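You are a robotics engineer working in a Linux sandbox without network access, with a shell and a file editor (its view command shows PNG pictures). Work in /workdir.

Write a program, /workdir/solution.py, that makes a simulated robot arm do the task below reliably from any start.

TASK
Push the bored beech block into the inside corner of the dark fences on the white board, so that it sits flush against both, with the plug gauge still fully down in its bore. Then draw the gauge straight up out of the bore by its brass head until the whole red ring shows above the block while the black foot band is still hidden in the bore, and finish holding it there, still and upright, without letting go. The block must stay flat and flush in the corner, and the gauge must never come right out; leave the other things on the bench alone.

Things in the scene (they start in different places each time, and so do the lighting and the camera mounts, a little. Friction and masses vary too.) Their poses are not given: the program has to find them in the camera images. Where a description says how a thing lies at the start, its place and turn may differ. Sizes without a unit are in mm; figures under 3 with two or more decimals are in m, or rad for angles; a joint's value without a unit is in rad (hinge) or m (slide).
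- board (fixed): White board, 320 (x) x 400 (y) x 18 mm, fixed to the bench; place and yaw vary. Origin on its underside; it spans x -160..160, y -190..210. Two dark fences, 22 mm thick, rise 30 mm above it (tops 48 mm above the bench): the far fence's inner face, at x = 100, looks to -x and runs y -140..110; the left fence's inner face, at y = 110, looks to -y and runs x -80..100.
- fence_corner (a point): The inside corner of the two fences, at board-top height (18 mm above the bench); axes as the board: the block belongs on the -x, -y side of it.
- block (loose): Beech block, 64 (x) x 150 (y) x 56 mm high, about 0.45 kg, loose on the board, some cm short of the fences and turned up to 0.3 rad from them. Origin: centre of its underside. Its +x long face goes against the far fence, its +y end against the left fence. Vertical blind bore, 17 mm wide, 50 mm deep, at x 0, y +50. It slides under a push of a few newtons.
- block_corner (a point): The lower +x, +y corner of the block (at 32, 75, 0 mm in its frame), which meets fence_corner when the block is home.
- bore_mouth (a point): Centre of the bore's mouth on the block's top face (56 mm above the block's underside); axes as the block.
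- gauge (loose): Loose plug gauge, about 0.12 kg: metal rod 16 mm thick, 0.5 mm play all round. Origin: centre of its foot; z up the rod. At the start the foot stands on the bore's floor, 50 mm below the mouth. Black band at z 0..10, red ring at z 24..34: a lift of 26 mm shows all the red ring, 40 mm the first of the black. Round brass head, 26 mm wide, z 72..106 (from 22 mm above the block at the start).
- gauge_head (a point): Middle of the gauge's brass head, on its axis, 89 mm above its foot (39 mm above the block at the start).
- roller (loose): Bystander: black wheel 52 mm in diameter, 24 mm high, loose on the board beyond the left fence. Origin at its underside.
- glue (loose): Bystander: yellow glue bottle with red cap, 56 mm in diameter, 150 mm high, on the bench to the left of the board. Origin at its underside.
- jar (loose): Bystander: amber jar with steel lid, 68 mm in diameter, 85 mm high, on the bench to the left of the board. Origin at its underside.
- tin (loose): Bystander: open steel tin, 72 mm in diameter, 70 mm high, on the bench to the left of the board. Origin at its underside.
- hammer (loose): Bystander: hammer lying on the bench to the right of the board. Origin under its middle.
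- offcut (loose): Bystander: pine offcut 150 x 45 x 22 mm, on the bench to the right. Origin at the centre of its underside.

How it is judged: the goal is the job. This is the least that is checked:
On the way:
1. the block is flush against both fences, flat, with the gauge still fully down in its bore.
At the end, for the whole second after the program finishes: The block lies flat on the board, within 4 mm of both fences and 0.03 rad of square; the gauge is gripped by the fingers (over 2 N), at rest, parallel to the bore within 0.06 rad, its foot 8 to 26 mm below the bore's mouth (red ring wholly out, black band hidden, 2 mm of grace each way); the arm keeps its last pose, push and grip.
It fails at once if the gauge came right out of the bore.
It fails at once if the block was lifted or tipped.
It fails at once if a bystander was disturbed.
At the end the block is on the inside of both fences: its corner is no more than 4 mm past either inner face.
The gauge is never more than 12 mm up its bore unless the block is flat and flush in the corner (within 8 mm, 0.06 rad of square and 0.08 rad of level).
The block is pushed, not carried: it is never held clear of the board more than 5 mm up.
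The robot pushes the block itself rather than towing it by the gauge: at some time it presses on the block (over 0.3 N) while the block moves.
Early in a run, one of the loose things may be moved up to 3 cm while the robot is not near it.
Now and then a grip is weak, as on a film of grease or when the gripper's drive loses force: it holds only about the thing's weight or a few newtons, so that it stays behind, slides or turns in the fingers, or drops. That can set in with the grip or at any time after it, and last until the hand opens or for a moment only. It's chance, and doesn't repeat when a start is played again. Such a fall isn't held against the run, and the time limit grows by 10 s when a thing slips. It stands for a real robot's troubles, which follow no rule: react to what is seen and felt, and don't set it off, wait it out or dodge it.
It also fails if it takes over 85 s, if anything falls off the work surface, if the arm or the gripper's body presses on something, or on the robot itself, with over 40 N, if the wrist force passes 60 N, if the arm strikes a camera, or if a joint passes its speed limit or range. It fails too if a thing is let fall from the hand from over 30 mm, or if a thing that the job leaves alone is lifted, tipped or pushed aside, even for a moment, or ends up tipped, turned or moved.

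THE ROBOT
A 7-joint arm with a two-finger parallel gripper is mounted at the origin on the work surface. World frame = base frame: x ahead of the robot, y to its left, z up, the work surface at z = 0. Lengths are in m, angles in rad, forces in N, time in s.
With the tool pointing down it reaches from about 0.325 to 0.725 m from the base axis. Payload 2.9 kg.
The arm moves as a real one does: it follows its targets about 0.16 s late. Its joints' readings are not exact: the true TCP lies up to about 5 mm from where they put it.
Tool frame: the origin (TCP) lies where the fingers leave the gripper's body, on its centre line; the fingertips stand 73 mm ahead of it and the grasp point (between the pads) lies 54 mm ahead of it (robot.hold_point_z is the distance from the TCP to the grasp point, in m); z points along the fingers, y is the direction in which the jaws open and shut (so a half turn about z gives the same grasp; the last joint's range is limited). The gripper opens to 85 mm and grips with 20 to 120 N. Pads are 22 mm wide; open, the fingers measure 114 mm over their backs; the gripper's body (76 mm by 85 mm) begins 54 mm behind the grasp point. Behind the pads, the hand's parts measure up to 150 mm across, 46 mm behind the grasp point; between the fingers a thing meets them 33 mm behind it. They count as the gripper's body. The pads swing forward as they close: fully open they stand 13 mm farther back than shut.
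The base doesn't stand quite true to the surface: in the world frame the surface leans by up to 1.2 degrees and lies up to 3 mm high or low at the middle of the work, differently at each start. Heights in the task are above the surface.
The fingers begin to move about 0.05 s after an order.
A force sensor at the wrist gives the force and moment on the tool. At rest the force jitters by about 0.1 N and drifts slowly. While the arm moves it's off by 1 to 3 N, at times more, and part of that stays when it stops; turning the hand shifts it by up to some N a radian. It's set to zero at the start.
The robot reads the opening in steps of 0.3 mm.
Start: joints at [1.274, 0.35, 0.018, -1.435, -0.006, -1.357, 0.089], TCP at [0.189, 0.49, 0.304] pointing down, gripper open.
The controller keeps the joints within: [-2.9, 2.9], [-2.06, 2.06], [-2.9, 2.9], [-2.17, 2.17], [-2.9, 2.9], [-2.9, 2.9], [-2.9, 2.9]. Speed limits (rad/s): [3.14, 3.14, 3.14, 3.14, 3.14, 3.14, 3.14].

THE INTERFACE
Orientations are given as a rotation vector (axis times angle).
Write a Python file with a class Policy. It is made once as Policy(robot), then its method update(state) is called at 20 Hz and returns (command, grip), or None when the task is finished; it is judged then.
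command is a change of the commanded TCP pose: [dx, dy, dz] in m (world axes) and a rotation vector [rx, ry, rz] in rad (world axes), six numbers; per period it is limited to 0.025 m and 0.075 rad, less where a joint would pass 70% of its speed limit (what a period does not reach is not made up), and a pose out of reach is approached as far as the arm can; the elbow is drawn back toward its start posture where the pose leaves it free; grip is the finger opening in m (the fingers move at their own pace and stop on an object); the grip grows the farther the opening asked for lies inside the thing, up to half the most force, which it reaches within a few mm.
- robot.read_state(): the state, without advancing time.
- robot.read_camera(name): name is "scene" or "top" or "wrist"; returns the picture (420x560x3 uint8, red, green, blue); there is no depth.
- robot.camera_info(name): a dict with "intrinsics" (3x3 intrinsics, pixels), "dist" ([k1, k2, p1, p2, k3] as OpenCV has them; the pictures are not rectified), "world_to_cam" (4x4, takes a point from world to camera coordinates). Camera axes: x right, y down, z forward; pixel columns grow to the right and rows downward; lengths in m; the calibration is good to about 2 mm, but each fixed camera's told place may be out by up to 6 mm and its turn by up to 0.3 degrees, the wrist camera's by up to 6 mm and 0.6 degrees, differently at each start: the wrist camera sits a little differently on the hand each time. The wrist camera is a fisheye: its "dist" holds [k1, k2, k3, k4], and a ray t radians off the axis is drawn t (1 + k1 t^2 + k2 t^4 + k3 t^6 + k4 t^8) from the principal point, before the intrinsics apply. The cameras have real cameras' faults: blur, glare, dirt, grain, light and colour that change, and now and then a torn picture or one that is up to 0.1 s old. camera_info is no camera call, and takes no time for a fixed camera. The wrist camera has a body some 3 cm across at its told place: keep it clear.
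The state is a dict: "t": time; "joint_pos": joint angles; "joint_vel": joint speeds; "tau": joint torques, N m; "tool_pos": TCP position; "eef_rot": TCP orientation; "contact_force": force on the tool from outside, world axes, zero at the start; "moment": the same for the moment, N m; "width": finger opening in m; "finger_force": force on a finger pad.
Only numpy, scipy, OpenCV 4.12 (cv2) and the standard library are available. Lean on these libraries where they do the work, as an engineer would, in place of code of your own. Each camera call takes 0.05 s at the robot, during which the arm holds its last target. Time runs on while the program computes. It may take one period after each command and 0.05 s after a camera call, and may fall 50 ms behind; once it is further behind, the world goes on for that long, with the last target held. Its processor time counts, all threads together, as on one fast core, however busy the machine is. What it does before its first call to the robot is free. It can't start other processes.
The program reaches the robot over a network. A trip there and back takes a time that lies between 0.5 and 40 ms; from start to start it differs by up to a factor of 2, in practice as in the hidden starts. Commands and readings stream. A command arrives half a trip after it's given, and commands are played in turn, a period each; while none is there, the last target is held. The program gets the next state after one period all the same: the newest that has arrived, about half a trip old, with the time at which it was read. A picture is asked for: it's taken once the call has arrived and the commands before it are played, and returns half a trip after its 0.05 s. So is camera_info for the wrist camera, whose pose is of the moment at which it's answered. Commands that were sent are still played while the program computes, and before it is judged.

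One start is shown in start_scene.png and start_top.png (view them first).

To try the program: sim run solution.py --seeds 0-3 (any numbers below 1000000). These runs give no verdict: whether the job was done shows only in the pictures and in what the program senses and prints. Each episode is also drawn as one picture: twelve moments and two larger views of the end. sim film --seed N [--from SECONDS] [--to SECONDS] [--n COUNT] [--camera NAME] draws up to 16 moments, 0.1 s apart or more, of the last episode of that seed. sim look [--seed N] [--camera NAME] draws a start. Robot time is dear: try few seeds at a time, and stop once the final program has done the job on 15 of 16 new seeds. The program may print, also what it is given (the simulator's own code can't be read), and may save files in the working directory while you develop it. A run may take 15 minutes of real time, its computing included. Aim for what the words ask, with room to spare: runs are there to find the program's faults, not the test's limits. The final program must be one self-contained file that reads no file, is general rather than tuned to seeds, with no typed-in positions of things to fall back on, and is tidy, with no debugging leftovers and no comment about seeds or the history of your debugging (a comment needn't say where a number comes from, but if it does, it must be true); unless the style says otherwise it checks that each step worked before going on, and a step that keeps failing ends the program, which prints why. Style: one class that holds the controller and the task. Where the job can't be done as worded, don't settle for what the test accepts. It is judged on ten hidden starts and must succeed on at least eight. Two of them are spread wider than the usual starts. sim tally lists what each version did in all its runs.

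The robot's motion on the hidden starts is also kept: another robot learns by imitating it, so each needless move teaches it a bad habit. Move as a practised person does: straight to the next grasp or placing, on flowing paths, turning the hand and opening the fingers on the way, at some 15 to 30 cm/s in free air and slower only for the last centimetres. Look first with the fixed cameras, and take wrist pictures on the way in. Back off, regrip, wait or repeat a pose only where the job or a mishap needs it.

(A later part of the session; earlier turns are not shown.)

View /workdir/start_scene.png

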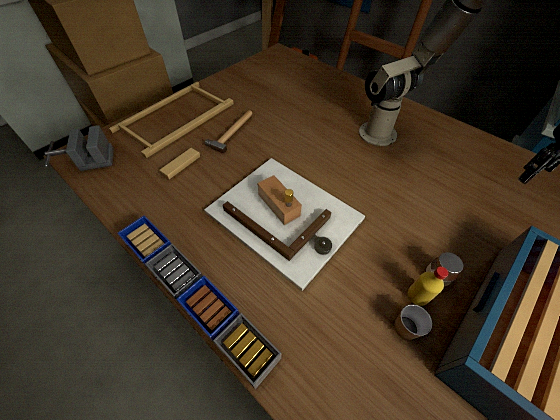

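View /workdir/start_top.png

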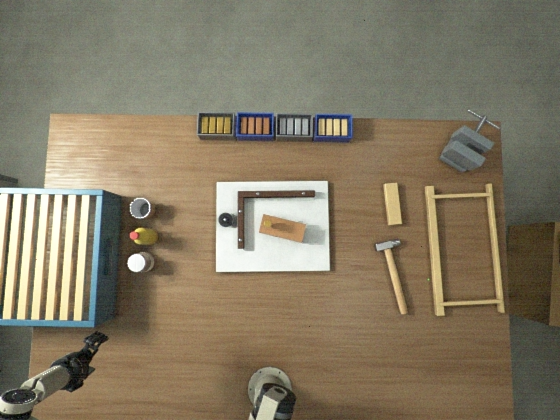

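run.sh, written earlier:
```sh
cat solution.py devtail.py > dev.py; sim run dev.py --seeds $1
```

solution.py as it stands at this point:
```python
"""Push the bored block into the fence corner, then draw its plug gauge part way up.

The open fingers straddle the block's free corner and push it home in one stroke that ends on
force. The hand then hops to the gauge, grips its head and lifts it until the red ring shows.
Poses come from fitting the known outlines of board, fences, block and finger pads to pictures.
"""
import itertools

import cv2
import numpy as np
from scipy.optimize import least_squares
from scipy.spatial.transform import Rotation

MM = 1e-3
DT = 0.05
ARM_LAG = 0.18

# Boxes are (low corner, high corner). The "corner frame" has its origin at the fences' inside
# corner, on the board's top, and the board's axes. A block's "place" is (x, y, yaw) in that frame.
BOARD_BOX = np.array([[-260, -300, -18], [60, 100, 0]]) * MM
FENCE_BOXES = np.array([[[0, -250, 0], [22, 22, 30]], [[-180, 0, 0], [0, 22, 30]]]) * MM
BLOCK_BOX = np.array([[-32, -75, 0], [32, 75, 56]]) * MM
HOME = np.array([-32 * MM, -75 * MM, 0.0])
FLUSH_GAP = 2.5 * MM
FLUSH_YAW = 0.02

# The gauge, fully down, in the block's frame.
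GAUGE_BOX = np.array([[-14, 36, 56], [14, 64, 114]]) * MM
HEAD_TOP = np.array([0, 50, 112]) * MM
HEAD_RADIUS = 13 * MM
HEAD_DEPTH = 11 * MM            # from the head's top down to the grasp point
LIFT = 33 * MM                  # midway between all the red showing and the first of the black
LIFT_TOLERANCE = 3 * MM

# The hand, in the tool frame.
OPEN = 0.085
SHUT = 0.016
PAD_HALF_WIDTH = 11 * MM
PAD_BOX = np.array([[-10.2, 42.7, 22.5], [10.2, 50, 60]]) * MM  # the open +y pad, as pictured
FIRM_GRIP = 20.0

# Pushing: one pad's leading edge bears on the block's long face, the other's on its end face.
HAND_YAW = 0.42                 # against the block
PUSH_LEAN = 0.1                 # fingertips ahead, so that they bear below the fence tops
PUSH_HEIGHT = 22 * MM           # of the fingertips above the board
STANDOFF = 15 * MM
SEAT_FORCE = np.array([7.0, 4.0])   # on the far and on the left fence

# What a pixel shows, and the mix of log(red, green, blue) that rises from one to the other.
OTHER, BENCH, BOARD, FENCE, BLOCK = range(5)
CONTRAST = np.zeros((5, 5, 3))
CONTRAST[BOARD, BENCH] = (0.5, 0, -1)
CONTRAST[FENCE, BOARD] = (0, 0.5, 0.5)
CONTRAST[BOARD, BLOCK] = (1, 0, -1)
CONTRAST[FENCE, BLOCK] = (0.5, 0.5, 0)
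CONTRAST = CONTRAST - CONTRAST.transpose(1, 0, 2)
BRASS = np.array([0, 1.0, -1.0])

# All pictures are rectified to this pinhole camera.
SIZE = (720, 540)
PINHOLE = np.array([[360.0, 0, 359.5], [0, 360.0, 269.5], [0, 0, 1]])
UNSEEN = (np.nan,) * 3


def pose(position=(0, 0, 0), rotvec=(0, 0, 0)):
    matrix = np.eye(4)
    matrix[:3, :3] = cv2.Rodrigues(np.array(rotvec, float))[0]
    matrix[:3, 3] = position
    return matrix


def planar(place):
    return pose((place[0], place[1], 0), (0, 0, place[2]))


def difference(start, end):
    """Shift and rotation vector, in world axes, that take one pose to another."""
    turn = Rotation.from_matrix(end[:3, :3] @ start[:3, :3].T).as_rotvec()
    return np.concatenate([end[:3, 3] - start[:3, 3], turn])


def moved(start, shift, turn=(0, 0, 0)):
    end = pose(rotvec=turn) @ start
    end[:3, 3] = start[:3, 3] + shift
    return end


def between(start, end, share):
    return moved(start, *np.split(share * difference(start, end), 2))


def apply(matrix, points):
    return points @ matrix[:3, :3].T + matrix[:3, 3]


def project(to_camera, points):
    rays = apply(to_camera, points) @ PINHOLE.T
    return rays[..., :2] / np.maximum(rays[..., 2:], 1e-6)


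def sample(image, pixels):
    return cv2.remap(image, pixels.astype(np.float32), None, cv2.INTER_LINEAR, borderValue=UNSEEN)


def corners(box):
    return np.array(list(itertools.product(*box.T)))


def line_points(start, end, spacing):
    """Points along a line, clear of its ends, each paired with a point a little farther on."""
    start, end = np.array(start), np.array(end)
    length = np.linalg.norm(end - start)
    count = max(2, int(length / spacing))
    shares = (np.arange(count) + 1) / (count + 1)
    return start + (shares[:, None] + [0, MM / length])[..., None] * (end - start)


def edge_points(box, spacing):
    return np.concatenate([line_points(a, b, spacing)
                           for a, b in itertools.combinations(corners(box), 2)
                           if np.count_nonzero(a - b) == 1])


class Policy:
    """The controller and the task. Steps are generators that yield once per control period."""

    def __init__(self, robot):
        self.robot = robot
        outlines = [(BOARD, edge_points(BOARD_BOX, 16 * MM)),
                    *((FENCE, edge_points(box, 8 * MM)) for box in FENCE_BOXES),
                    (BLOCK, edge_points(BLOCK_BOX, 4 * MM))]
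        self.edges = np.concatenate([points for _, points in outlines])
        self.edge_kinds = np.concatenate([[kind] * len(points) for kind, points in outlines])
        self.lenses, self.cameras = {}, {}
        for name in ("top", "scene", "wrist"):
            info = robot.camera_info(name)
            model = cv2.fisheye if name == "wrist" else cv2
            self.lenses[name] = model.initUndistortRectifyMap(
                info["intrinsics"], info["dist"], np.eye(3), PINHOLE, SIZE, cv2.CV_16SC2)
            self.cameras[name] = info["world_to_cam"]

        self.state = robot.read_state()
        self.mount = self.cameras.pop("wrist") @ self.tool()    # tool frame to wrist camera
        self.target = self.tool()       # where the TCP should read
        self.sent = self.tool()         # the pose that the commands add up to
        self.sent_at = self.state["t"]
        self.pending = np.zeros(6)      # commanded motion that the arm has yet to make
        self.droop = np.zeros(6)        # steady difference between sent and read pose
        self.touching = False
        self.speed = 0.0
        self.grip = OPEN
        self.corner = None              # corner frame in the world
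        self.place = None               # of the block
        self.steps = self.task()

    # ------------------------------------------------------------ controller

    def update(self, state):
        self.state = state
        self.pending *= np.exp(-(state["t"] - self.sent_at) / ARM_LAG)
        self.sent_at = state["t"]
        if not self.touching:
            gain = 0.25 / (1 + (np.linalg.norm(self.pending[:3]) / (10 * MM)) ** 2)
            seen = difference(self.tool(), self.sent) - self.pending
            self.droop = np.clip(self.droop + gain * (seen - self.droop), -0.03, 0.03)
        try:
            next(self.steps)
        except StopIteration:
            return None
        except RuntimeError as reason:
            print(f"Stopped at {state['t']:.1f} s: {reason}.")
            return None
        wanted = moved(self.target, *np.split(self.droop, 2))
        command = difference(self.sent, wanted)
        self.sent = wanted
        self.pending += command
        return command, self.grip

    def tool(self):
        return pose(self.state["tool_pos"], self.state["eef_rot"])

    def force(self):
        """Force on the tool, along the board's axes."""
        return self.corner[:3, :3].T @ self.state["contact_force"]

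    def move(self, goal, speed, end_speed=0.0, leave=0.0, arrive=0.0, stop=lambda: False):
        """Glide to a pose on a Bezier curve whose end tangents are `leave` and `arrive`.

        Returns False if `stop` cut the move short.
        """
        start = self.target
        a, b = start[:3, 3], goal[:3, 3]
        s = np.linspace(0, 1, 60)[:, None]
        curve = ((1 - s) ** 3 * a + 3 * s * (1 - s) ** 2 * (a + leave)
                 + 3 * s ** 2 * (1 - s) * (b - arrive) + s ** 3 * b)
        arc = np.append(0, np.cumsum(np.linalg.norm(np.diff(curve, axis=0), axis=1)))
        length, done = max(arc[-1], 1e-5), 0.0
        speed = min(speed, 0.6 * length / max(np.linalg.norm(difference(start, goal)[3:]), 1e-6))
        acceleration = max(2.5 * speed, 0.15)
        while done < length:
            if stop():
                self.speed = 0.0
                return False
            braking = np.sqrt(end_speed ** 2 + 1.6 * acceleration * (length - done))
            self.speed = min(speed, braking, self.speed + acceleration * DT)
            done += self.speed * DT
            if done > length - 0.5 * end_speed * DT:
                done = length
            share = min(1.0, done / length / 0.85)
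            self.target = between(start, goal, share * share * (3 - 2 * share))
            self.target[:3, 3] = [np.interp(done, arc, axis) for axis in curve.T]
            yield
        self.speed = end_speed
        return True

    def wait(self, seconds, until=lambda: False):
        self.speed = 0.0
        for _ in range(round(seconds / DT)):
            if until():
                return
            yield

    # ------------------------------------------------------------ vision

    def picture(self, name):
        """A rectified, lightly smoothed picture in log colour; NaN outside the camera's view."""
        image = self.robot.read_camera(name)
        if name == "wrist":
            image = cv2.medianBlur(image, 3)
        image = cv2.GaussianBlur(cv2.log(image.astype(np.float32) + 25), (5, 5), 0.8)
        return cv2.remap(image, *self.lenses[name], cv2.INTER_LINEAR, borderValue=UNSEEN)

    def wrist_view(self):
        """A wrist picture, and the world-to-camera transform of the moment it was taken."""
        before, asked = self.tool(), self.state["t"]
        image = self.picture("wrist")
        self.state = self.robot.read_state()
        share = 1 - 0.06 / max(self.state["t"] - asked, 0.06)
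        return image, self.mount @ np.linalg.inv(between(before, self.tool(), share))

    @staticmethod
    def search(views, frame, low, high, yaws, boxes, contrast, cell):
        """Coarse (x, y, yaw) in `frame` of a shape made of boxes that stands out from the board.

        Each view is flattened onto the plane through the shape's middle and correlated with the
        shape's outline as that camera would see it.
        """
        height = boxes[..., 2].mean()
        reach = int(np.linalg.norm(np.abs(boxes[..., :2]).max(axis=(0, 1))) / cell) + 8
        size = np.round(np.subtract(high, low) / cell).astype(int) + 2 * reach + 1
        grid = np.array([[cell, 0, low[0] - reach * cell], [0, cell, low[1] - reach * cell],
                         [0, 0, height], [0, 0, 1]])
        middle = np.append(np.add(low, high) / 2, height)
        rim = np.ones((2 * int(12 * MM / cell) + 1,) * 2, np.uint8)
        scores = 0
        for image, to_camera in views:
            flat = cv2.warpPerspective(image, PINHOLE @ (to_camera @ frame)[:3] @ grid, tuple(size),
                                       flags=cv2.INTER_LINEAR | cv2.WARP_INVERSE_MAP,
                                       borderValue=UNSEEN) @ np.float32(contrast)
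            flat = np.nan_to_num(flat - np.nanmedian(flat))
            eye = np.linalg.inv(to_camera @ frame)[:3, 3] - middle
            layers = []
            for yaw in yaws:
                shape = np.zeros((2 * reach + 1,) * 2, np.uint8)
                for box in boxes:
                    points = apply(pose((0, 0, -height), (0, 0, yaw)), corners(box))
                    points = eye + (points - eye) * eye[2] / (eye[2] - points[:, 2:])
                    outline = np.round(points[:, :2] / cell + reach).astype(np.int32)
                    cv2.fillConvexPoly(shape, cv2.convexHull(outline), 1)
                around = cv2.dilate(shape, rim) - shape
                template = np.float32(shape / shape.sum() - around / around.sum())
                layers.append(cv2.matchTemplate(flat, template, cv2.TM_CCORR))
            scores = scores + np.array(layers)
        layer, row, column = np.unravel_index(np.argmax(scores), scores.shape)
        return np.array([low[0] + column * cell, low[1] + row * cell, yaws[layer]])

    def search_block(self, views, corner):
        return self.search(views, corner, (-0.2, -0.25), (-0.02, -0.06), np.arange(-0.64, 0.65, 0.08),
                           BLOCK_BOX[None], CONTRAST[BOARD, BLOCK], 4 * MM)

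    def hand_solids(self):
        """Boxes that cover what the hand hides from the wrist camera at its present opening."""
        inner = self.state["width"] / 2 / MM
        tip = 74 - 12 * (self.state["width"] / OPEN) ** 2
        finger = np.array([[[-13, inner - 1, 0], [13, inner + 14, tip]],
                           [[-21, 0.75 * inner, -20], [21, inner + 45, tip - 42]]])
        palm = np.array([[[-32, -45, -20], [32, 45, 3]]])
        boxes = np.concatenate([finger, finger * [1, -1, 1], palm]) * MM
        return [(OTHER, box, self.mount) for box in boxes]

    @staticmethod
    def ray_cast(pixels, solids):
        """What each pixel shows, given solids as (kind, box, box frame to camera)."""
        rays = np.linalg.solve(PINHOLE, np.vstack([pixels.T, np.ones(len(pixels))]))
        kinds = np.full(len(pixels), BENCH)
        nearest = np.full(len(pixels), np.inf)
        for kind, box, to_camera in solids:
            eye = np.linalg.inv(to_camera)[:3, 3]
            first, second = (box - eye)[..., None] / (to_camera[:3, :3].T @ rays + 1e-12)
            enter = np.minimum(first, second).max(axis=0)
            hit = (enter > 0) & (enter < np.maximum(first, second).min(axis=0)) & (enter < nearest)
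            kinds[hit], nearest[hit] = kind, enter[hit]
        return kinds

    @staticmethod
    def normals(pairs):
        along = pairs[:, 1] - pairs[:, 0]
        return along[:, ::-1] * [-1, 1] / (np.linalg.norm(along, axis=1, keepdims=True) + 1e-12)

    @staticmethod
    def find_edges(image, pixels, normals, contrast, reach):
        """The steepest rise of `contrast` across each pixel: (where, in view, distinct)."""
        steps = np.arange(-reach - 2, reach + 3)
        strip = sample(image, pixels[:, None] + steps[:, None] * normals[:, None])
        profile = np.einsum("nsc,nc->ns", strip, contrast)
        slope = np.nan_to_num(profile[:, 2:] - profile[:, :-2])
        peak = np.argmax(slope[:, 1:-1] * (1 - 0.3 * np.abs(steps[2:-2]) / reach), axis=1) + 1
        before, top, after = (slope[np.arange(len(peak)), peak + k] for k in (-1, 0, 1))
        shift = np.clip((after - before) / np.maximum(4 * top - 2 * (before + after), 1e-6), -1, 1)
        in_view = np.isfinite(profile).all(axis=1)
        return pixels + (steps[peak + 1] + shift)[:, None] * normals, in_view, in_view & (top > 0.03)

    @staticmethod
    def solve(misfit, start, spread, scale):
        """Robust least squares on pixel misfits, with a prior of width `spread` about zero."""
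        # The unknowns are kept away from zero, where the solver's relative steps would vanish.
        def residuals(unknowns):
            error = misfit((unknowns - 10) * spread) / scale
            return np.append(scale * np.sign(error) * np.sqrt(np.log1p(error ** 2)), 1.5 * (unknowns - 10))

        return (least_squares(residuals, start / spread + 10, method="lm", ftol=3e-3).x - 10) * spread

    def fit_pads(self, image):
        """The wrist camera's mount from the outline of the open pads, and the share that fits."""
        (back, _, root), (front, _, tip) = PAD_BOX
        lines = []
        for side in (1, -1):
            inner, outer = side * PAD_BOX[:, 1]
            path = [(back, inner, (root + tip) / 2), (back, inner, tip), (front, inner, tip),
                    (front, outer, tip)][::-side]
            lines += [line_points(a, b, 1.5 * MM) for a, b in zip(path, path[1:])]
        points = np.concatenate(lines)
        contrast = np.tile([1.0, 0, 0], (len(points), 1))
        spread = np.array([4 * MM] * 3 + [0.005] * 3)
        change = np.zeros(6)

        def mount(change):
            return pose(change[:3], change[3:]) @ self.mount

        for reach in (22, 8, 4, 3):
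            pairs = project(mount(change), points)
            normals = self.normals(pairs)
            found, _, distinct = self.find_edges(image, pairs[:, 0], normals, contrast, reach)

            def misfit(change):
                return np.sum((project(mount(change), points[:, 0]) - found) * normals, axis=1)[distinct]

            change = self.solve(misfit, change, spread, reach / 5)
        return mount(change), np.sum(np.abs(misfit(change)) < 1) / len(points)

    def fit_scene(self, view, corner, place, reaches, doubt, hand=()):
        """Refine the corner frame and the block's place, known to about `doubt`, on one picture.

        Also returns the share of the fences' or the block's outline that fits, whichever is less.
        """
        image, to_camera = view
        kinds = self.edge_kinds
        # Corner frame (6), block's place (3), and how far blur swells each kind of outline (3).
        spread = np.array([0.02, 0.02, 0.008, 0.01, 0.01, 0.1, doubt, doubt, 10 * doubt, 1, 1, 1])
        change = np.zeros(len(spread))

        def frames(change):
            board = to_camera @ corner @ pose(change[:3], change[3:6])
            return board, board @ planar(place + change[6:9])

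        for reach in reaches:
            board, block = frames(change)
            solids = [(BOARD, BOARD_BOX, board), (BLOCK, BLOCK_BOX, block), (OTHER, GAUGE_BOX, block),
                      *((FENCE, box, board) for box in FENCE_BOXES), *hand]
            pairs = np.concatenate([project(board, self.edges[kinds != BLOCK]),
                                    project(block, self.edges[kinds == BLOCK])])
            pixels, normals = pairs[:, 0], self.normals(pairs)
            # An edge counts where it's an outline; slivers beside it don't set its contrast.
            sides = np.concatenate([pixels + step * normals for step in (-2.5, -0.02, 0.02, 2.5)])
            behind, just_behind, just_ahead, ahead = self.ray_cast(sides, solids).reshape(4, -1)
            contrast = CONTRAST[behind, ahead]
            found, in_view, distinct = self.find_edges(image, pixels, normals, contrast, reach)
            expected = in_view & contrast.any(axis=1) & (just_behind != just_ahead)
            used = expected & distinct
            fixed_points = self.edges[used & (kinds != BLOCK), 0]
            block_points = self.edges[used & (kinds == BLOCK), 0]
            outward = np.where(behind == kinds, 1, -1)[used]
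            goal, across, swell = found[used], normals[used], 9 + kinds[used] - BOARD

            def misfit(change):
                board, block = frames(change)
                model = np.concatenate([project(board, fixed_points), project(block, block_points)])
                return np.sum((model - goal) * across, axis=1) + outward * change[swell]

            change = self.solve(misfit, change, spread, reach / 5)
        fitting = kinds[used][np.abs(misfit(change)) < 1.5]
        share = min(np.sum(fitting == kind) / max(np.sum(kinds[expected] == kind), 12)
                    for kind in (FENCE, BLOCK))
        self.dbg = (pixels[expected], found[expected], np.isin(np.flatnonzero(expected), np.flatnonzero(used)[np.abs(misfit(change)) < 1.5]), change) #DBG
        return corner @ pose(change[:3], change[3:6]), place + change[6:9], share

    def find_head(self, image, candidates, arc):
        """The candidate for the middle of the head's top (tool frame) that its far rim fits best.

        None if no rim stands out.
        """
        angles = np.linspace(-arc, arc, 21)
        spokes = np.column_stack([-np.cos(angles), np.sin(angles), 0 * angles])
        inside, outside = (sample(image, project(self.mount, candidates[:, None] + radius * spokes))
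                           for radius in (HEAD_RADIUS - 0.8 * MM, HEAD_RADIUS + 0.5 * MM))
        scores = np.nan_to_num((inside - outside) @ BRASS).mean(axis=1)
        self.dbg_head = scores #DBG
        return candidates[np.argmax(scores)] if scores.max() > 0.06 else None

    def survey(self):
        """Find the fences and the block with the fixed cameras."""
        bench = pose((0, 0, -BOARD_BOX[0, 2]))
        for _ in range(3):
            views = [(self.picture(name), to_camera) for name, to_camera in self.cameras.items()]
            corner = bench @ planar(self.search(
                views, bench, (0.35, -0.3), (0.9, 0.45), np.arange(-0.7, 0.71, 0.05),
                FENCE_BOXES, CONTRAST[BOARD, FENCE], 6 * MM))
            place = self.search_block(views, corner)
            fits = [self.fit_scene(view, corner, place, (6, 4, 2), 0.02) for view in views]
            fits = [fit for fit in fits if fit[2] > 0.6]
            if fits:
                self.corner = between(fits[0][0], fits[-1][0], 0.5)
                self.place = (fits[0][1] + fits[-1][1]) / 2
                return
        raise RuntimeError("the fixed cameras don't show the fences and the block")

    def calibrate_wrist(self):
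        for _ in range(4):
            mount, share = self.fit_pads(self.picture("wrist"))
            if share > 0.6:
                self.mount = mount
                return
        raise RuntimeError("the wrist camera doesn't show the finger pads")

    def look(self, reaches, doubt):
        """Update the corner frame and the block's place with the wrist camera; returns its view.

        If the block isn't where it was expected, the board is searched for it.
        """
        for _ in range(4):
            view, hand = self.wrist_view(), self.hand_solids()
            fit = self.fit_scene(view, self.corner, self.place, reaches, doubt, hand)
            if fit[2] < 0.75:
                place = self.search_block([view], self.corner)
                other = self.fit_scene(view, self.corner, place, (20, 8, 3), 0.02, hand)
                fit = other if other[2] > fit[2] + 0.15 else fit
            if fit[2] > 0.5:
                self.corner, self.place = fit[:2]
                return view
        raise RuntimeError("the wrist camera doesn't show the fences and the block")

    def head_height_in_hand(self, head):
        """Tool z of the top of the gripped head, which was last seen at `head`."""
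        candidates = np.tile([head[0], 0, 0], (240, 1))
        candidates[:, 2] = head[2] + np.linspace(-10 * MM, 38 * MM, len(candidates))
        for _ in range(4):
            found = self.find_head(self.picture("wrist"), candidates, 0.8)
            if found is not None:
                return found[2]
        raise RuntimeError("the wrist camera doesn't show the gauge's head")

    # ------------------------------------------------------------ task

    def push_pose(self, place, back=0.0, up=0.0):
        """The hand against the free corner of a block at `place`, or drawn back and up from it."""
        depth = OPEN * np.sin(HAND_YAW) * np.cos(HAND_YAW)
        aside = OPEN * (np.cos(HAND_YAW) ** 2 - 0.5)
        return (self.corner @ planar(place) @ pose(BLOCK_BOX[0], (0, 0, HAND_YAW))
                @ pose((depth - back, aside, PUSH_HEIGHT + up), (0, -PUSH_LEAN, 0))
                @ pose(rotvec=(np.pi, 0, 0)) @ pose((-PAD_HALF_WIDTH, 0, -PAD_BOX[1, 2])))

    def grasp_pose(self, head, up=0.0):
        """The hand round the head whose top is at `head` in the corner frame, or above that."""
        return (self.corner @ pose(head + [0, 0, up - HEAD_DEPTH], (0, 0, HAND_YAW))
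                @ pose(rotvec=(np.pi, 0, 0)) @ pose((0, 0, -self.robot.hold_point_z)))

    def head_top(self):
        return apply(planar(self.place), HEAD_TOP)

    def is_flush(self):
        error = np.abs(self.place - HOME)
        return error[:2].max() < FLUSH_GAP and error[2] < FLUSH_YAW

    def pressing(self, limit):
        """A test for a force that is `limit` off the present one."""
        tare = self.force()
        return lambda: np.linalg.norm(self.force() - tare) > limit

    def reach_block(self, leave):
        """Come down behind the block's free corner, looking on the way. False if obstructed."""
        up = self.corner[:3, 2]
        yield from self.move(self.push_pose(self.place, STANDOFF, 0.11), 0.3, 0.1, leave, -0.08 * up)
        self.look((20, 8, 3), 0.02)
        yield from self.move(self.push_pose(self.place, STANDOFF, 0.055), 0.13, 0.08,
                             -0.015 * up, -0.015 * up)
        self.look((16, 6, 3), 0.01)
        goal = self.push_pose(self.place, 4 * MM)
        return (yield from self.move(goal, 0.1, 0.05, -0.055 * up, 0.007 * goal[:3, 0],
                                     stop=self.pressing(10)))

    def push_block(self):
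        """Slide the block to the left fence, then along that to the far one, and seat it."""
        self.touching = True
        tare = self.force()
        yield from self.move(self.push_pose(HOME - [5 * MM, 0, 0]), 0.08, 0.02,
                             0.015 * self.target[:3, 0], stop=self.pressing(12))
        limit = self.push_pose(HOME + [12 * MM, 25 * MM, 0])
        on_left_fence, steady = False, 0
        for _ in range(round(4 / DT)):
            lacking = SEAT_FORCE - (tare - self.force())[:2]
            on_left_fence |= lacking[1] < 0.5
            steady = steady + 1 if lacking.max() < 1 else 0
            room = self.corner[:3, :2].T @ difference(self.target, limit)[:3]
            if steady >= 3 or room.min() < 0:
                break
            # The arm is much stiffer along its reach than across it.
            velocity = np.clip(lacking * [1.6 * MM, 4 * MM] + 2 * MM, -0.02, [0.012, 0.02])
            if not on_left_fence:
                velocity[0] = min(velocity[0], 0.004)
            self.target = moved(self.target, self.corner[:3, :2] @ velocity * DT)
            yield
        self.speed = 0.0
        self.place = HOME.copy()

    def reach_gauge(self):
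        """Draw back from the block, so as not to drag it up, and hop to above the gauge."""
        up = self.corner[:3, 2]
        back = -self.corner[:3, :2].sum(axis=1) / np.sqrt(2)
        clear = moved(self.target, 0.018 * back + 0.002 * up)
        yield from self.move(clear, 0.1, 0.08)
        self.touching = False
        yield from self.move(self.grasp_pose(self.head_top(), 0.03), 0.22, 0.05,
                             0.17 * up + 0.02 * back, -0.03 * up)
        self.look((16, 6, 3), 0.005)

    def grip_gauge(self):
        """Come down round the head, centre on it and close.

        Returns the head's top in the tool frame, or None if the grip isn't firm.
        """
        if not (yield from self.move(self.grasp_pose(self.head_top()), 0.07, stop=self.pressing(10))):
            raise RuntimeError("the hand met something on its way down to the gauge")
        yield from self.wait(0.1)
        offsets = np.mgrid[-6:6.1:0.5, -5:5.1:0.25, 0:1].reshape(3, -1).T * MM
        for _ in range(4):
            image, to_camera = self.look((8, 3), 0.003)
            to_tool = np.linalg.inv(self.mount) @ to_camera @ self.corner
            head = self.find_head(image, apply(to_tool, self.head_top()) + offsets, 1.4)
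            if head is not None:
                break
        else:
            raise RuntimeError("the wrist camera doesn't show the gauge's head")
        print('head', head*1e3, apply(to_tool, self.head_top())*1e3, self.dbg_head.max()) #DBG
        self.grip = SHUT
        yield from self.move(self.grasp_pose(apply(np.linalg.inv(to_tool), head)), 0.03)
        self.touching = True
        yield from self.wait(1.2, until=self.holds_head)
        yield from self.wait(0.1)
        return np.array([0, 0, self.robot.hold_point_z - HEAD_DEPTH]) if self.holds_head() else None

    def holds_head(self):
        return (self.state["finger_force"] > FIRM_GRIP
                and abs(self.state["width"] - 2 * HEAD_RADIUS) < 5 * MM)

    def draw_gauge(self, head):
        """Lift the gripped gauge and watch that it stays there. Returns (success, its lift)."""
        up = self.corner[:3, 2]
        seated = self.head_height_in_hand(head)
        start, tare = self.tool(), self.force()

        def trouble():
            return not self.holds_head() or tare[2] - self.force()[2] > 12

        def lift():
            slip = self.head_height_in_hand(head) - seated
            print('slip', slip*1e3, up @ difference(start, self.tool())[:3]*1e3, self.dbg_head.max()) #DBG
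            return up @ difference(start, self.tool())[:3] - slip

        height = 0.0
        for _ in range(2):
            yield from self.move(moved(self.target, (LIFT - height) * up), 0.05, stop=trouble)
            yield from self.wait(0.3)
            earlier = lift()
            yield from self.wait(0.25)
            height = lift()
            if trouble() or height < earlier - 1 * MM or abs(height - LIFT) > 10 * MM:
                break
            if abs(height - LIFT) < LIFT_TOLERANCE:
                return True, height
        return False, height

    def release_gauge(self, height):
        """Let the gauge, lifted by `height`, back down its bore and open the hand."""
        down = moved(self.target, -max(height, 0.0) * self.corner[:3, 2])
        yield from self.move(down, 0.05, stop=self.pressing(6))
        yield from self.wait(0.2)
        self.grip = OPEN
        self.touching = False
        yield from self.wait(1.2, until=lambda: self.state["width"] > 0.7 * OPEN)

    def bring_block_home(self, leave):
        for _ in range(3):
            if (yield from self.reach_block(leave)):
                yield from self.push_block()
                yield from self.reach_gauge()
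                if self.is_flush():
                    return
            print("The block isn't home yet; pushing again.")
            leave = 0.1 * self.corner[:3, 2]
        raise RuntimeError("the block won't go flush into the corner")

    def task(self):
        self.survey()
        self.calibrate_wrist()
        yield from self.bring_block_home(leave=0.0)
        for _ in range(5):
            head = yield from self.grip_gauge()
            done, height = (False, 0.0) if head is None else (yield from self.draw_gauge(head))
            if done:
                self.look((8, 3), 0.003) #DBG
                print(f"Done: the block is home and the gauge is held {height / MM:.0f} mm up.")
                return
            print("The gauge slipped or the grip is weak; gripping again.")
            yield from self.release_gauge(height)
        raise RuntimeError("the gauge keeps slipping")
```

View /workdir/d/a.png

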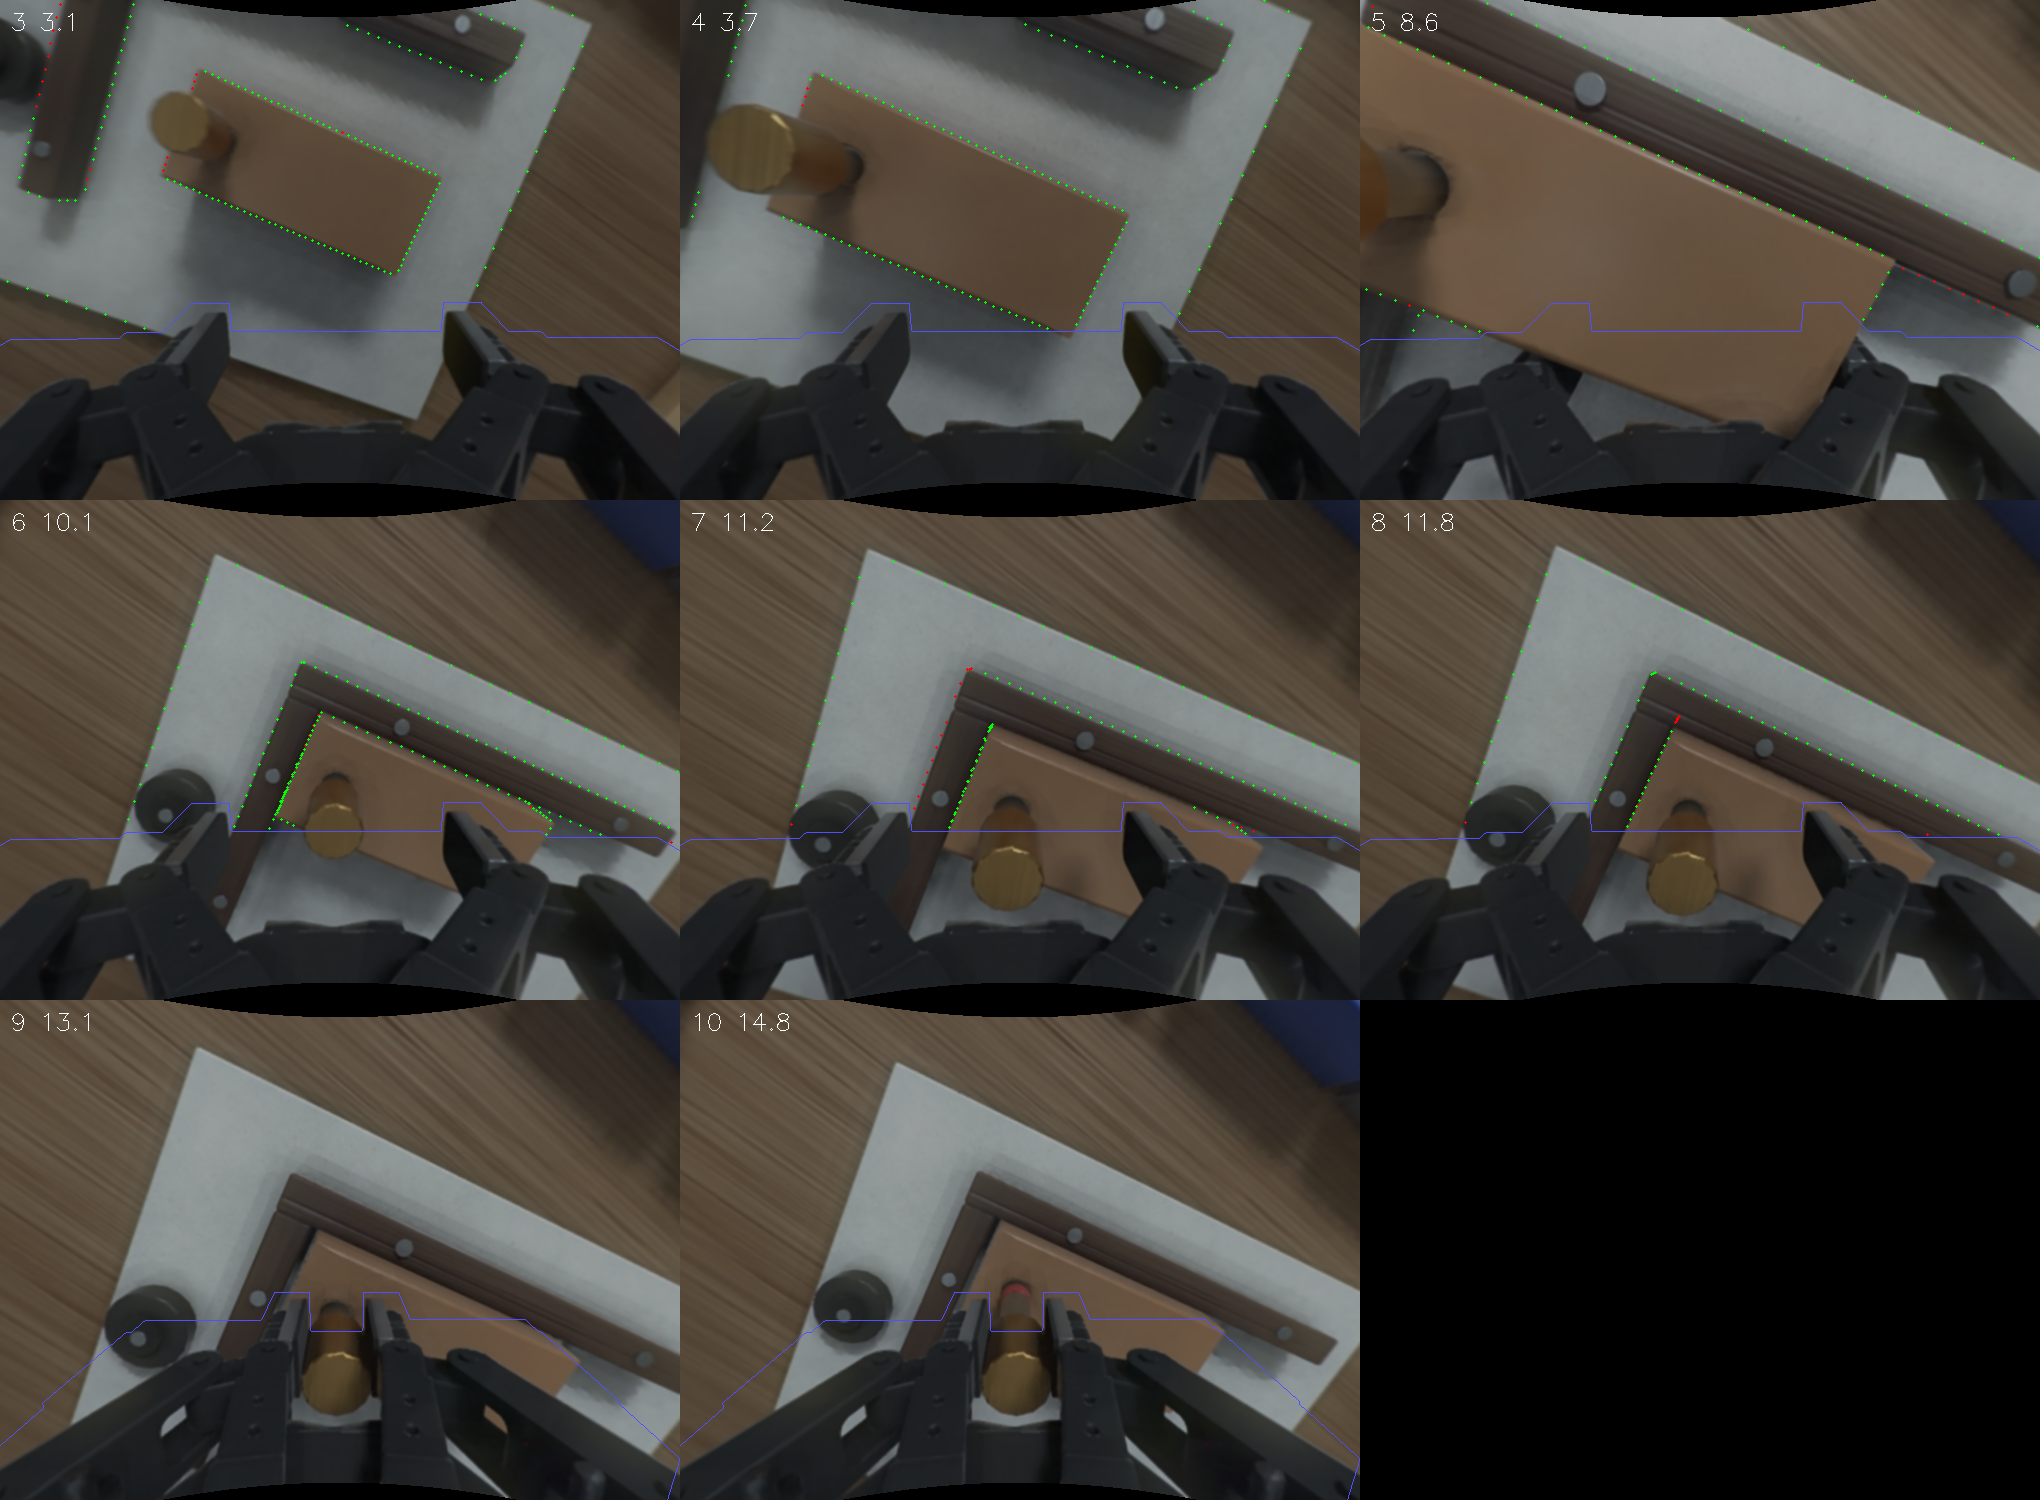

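```bash
cd /workdir; python3 - <<'E'
s=open('solution.py').read()
s=s.replace("[[-21, 0.75 * inner, -20], [21, inner + 45, tip - 42]]","[[-16, 0.7 * inner, -20], [16, inner + 45, tip - 46]]")
s=s.replace("[[[-32, -45, -20], [32, 45, 3]]]","[[[-17, -45, -30], [17, 45, -10]]]")
s=s.replace("""        kinds = self.edge_kinds
""","""        kinds = self.edge_kinds
        corner = pose(corner[:3, 3], (0, 0, np.arctan2(corner[1, 0], corner[0, 0])))
""")
s=s.replace("0.008, 0.01, 0.01, 0.1,","0.008, 0.007, 0.007, 0.1,")
open('solution.py','w').write(s)
E
sh run.sh 2-4; python3 sh.py 1
```

View /workdir/d/a.png

```text
seed 2: ran (12.75 s, 0.29 s of it while the program computed)
  peaks (forces smoothed over 0.04 s; joint_speed as a share of its limit): {'wrist_N': 12.33, 'joint_speed': 0.41}
  printed:
    fit t=0.01 [617.77 -58.67  15.74] [   2.74    1.13 -206.33] blk [ -65.32  -62.63 -248.28] share 0.99 cpu 20
    fit t=0.01 [612.01 -49.79  15.6 ] [   7.4     3.38 -202.43] blk [ -68.53  -57.03 -306.76] share 0.63 cpu 28
    fit t=3.10 [617.5  -57.45  18.22] [  16.78   -0.1  -209.06] blk [ -66.04  -59.37 -250.98] share 0.86 cpu 21
    fit t=3.61 [619.02 -58.24  15.94] [   7.02   -8.45 -208.41] blk [ -66.41  -60.38 -249.04] share 0.69 cpu 31
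    fit t=3.61 [619.   -58.25  16.08] [   7.58   -9.01 -208.28] blk [ -66.4   -60.35 -249.37] share 0.71 cpu 28
    fit t=8.30 [615.55 -56.71  17.22] [  11.88   -3.86 -208.06] blk [ -1.25  -0.36 -14.7 ] share 0.84 cpu 25
    fit t=9.07 [615.04 -56.74  18.32] [   1.37   -6.13 -209.67] blk [-0.24  0.51 -3.16] share 0.69 cpu 16
    fit t=9.07 [615.14 -57.19  21.54] [  -4.37   -4.17 -209.85] blk [  4.2    3.13 251.01] share 0.28 cpu 23
    head [ 3.03 -1.82 42.01] [ 2.03 -3.57 42.01] 0.16217429297310965
    slip 0.0 33.92607685530265 0.15908091408865793
    slip 0.0 34.15314795218595 0.15790678205944242
    fit t=11.45 [615.46 -56.38  16.53] [  10.59   -3.92 -207.99] blk [ -0.6   -0.85 -18.93] share 0.85 cpu 17
    Done: the block is home and the gauge is held 34 mm up.
    log 2
seed 3: ran (13.0 s, 0.24 s of it while the program computed)
  peaks (forces smoothed over 0.04 s; joint_speed as a share of its limit): {'wrist_N': 13.19, 'joint_speed': 0.29}
  printed:
    fit t=0.01 [617.74  45.41  13.74] [ 1.12 -1.57 41.12] blk [ -87.43  -77.65 -197.01] share 0.94 cpu 24
    fit t=0.01 [617.22  49.99  13.32] [ 1.48 -6.78 41.02] blk [ -85.44  -76.11 -189.06] share 0.98 cpu 24
    fit t=3.08 [620.05  50.72  15.58] [ 2.79 -3.31 40.9 ] blk [ -88.    -75.32 -195.79] share 0.73 cpu 22
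    fit t=3.08 [620.03  50.74  15.89] [ 3.23 -4.18 40.67] blk [ -87.91  -75.35 -195.52] share 0.75 cpu 20
    fit t=3.64 [621.44  51.61  17.37] [ 3.98 -9.7  34.81] blk [ -87.85  -77.92 -186.81] share 0.83 cpu 29
    fit t=8.55 [618.12  51.41  16.96] [ 6.15 -6.73 37.25] blk [-1.28  0.21 -1.79] share 0.78 cpu 33
    fit t=9.36 [618.45  51.25  17.68] [ 2.44 -6.   37.1 ] blk [-0.5   0.47 -5.8 ] share 0.75 cpu 11
    head [ 3.33 -1.23 42.39] [ 3.33 -1.73 42.39] 0.208258242834182
    slip 0.20083682008368436 33.383489677202725 0.2049710409981864
    slip 0.20083682008368436 33.62742142025499 0.20295399711245582
    fit t=11.70 [618.2   51.59  16.25] [ 6.94 -7.54 37.57] blk [ -0.59  -0.44 -16.23] share 0.82 cpu 12
    Done: the block is home and the gauge is held 33 mm up.
    log 1
seed 4: ran (20.45 s, 0.53 s of it while the program computed)
  peaks (forces smoothed over 0.04 s; joint_speed as a share of its limit): {'wrist_N': 10.72, 'joint_speed': 0.27}
  printed:
    fit t=0.01 [701.43  -2.4   16.97] [   1.81    0.24 -212.45] blk [ -62.94  -79.61 -176.41] share 0.97 cpu 20
    fit t=0.01 [698.5   -4.99  25.32] [  -3.83    7.97 -205.75] blk [ -64.96  -79.2  -188.84] share 0.70 cpu 28
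    fit t=3.14 [705.27  -3.39  21.65] [  -0.87   11.95 -206.6 ] blk [ -64.99  -78.04 -187.53] share 0.74 cpu 25
    fit t=3.14 [705.28  -3.37  21.64] [  -0.68   11.83 -206.49] blk [ -65.01  -78.06 -187.68] share 0.74 cpu 28
    fit t=3.73 [706.73  -3.    21.87] [  -2.09    8.91 -210.17] blk [ -65.21  -80.45 -180.65] share 1.00 cpu 19
    fit t=8.13 [704.82  -4.57  24.56] [   3.38    0.86 -209.55] blk [ -2.58   0.91 -11.27] share 0.85 cpu 25
    The block isn't home yet; pushing again.
    fit t=9.05 [705.29  -3.32  21.2 ] [  -0.46    6.38 -206.87] blk [-2.68  0.21 -6.37] share 0.62 cpu 19
    fit t=9.05 [705.34  -3.33  21.43] [  -0.21    6.16 -206.92] blk [-2.71  0.24 -6.58] share 0.67 cpu 24
    fit t=9.67 [705.14  -4.05  22.59] [  -0.02    7.39 -207.76] blk [ -2.68   0.47 -11.99] share 0.69 cpu 21
    fit t=9.67 [705.22  -4.    22.62] [  -0.69    7.21 -207.88] blk [13.47 14.46  0.25] share 0.38 cpu 24
    fit t=13.58 [704.91  -4.43  24.65] [   3.1     0.46 -209.3 ] blk [ -2.5    0.58 -20.95] share 0.84 cpu 23
    The block isn't home yet; pushing again.
    fit t=14.50 [705.31  -3.43  21.46] [  -0.76    7.03 -206.94] blk [ -2.71  -0.11 -17.23] share 0.64 cpu 21
    fit t=14.50 [705.32  -3.46  21.57] [  -0.42    7.09 -207.06] blk [ -2.71  -0.02 -17.19] share 0.69 cpu 36
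    fit t=15.07 [705.68  -3.81  20.75] [  10.24   -0.62 -204.33] blk [ -2.77   1.44 -21.04] share 0.68 cpu 22
    fit t=15.07 [705.86  -3.96  20.44] [   9.22   -1.06 -204.51] blk [13.62 13.8  -0.94] share 0.37 cpu 24
    fit t=19.10 [707.76   2.09  19.98] [   2.62    2.4  -207.35] blk [ -2.07   0.42 -29.07] share 0.82 cpu 32
    The block isn't home yet; pushing again.
    Stopped at 19.0 s: the block won't go flush into the corner.
    log 3
seed 2 drawn, picture: /workdir/pics/film_16_2.png
seed 3 drawn, picture: /workdir/pics/film_16_3.png
seed 4 drawn, picture: /workdir/pics/film_16_4.png
3 run
3 3.075 [620.0  50.7  15.9] [ 3.2 -4.2 40.7] [ -87.9  -75.4 -195.5] 0.75 [-0.3 -1.3 -0.1]
4 3.6417 [621.4  51.6  17.4] [ 4.0 -9.7 34.8] [ -87.9  -77.9 -186.8] 0.83 [-0.2 -0.1 -0.8]
5 8.55 [618.1  51.4  17.0] [ 6.2 -6.7 37.3] [-1.3  0.2 -1.8] 0.78 [ 0.7 -0.1 -0.1]
6 9.3583 [618.4  51.2  17.7] [ 2.4 -6.0 37.1] [-0.5  0.5 -5.8] 0.75 [ 0.3 -0.4 -0.6]
10 11.7 [618.2  51.6  16.2] [ 6.9 -7.5 37.6] [ -0.6  -0.4 -16.2] 0.82 [ 0.7 -0.2  0.3]
```

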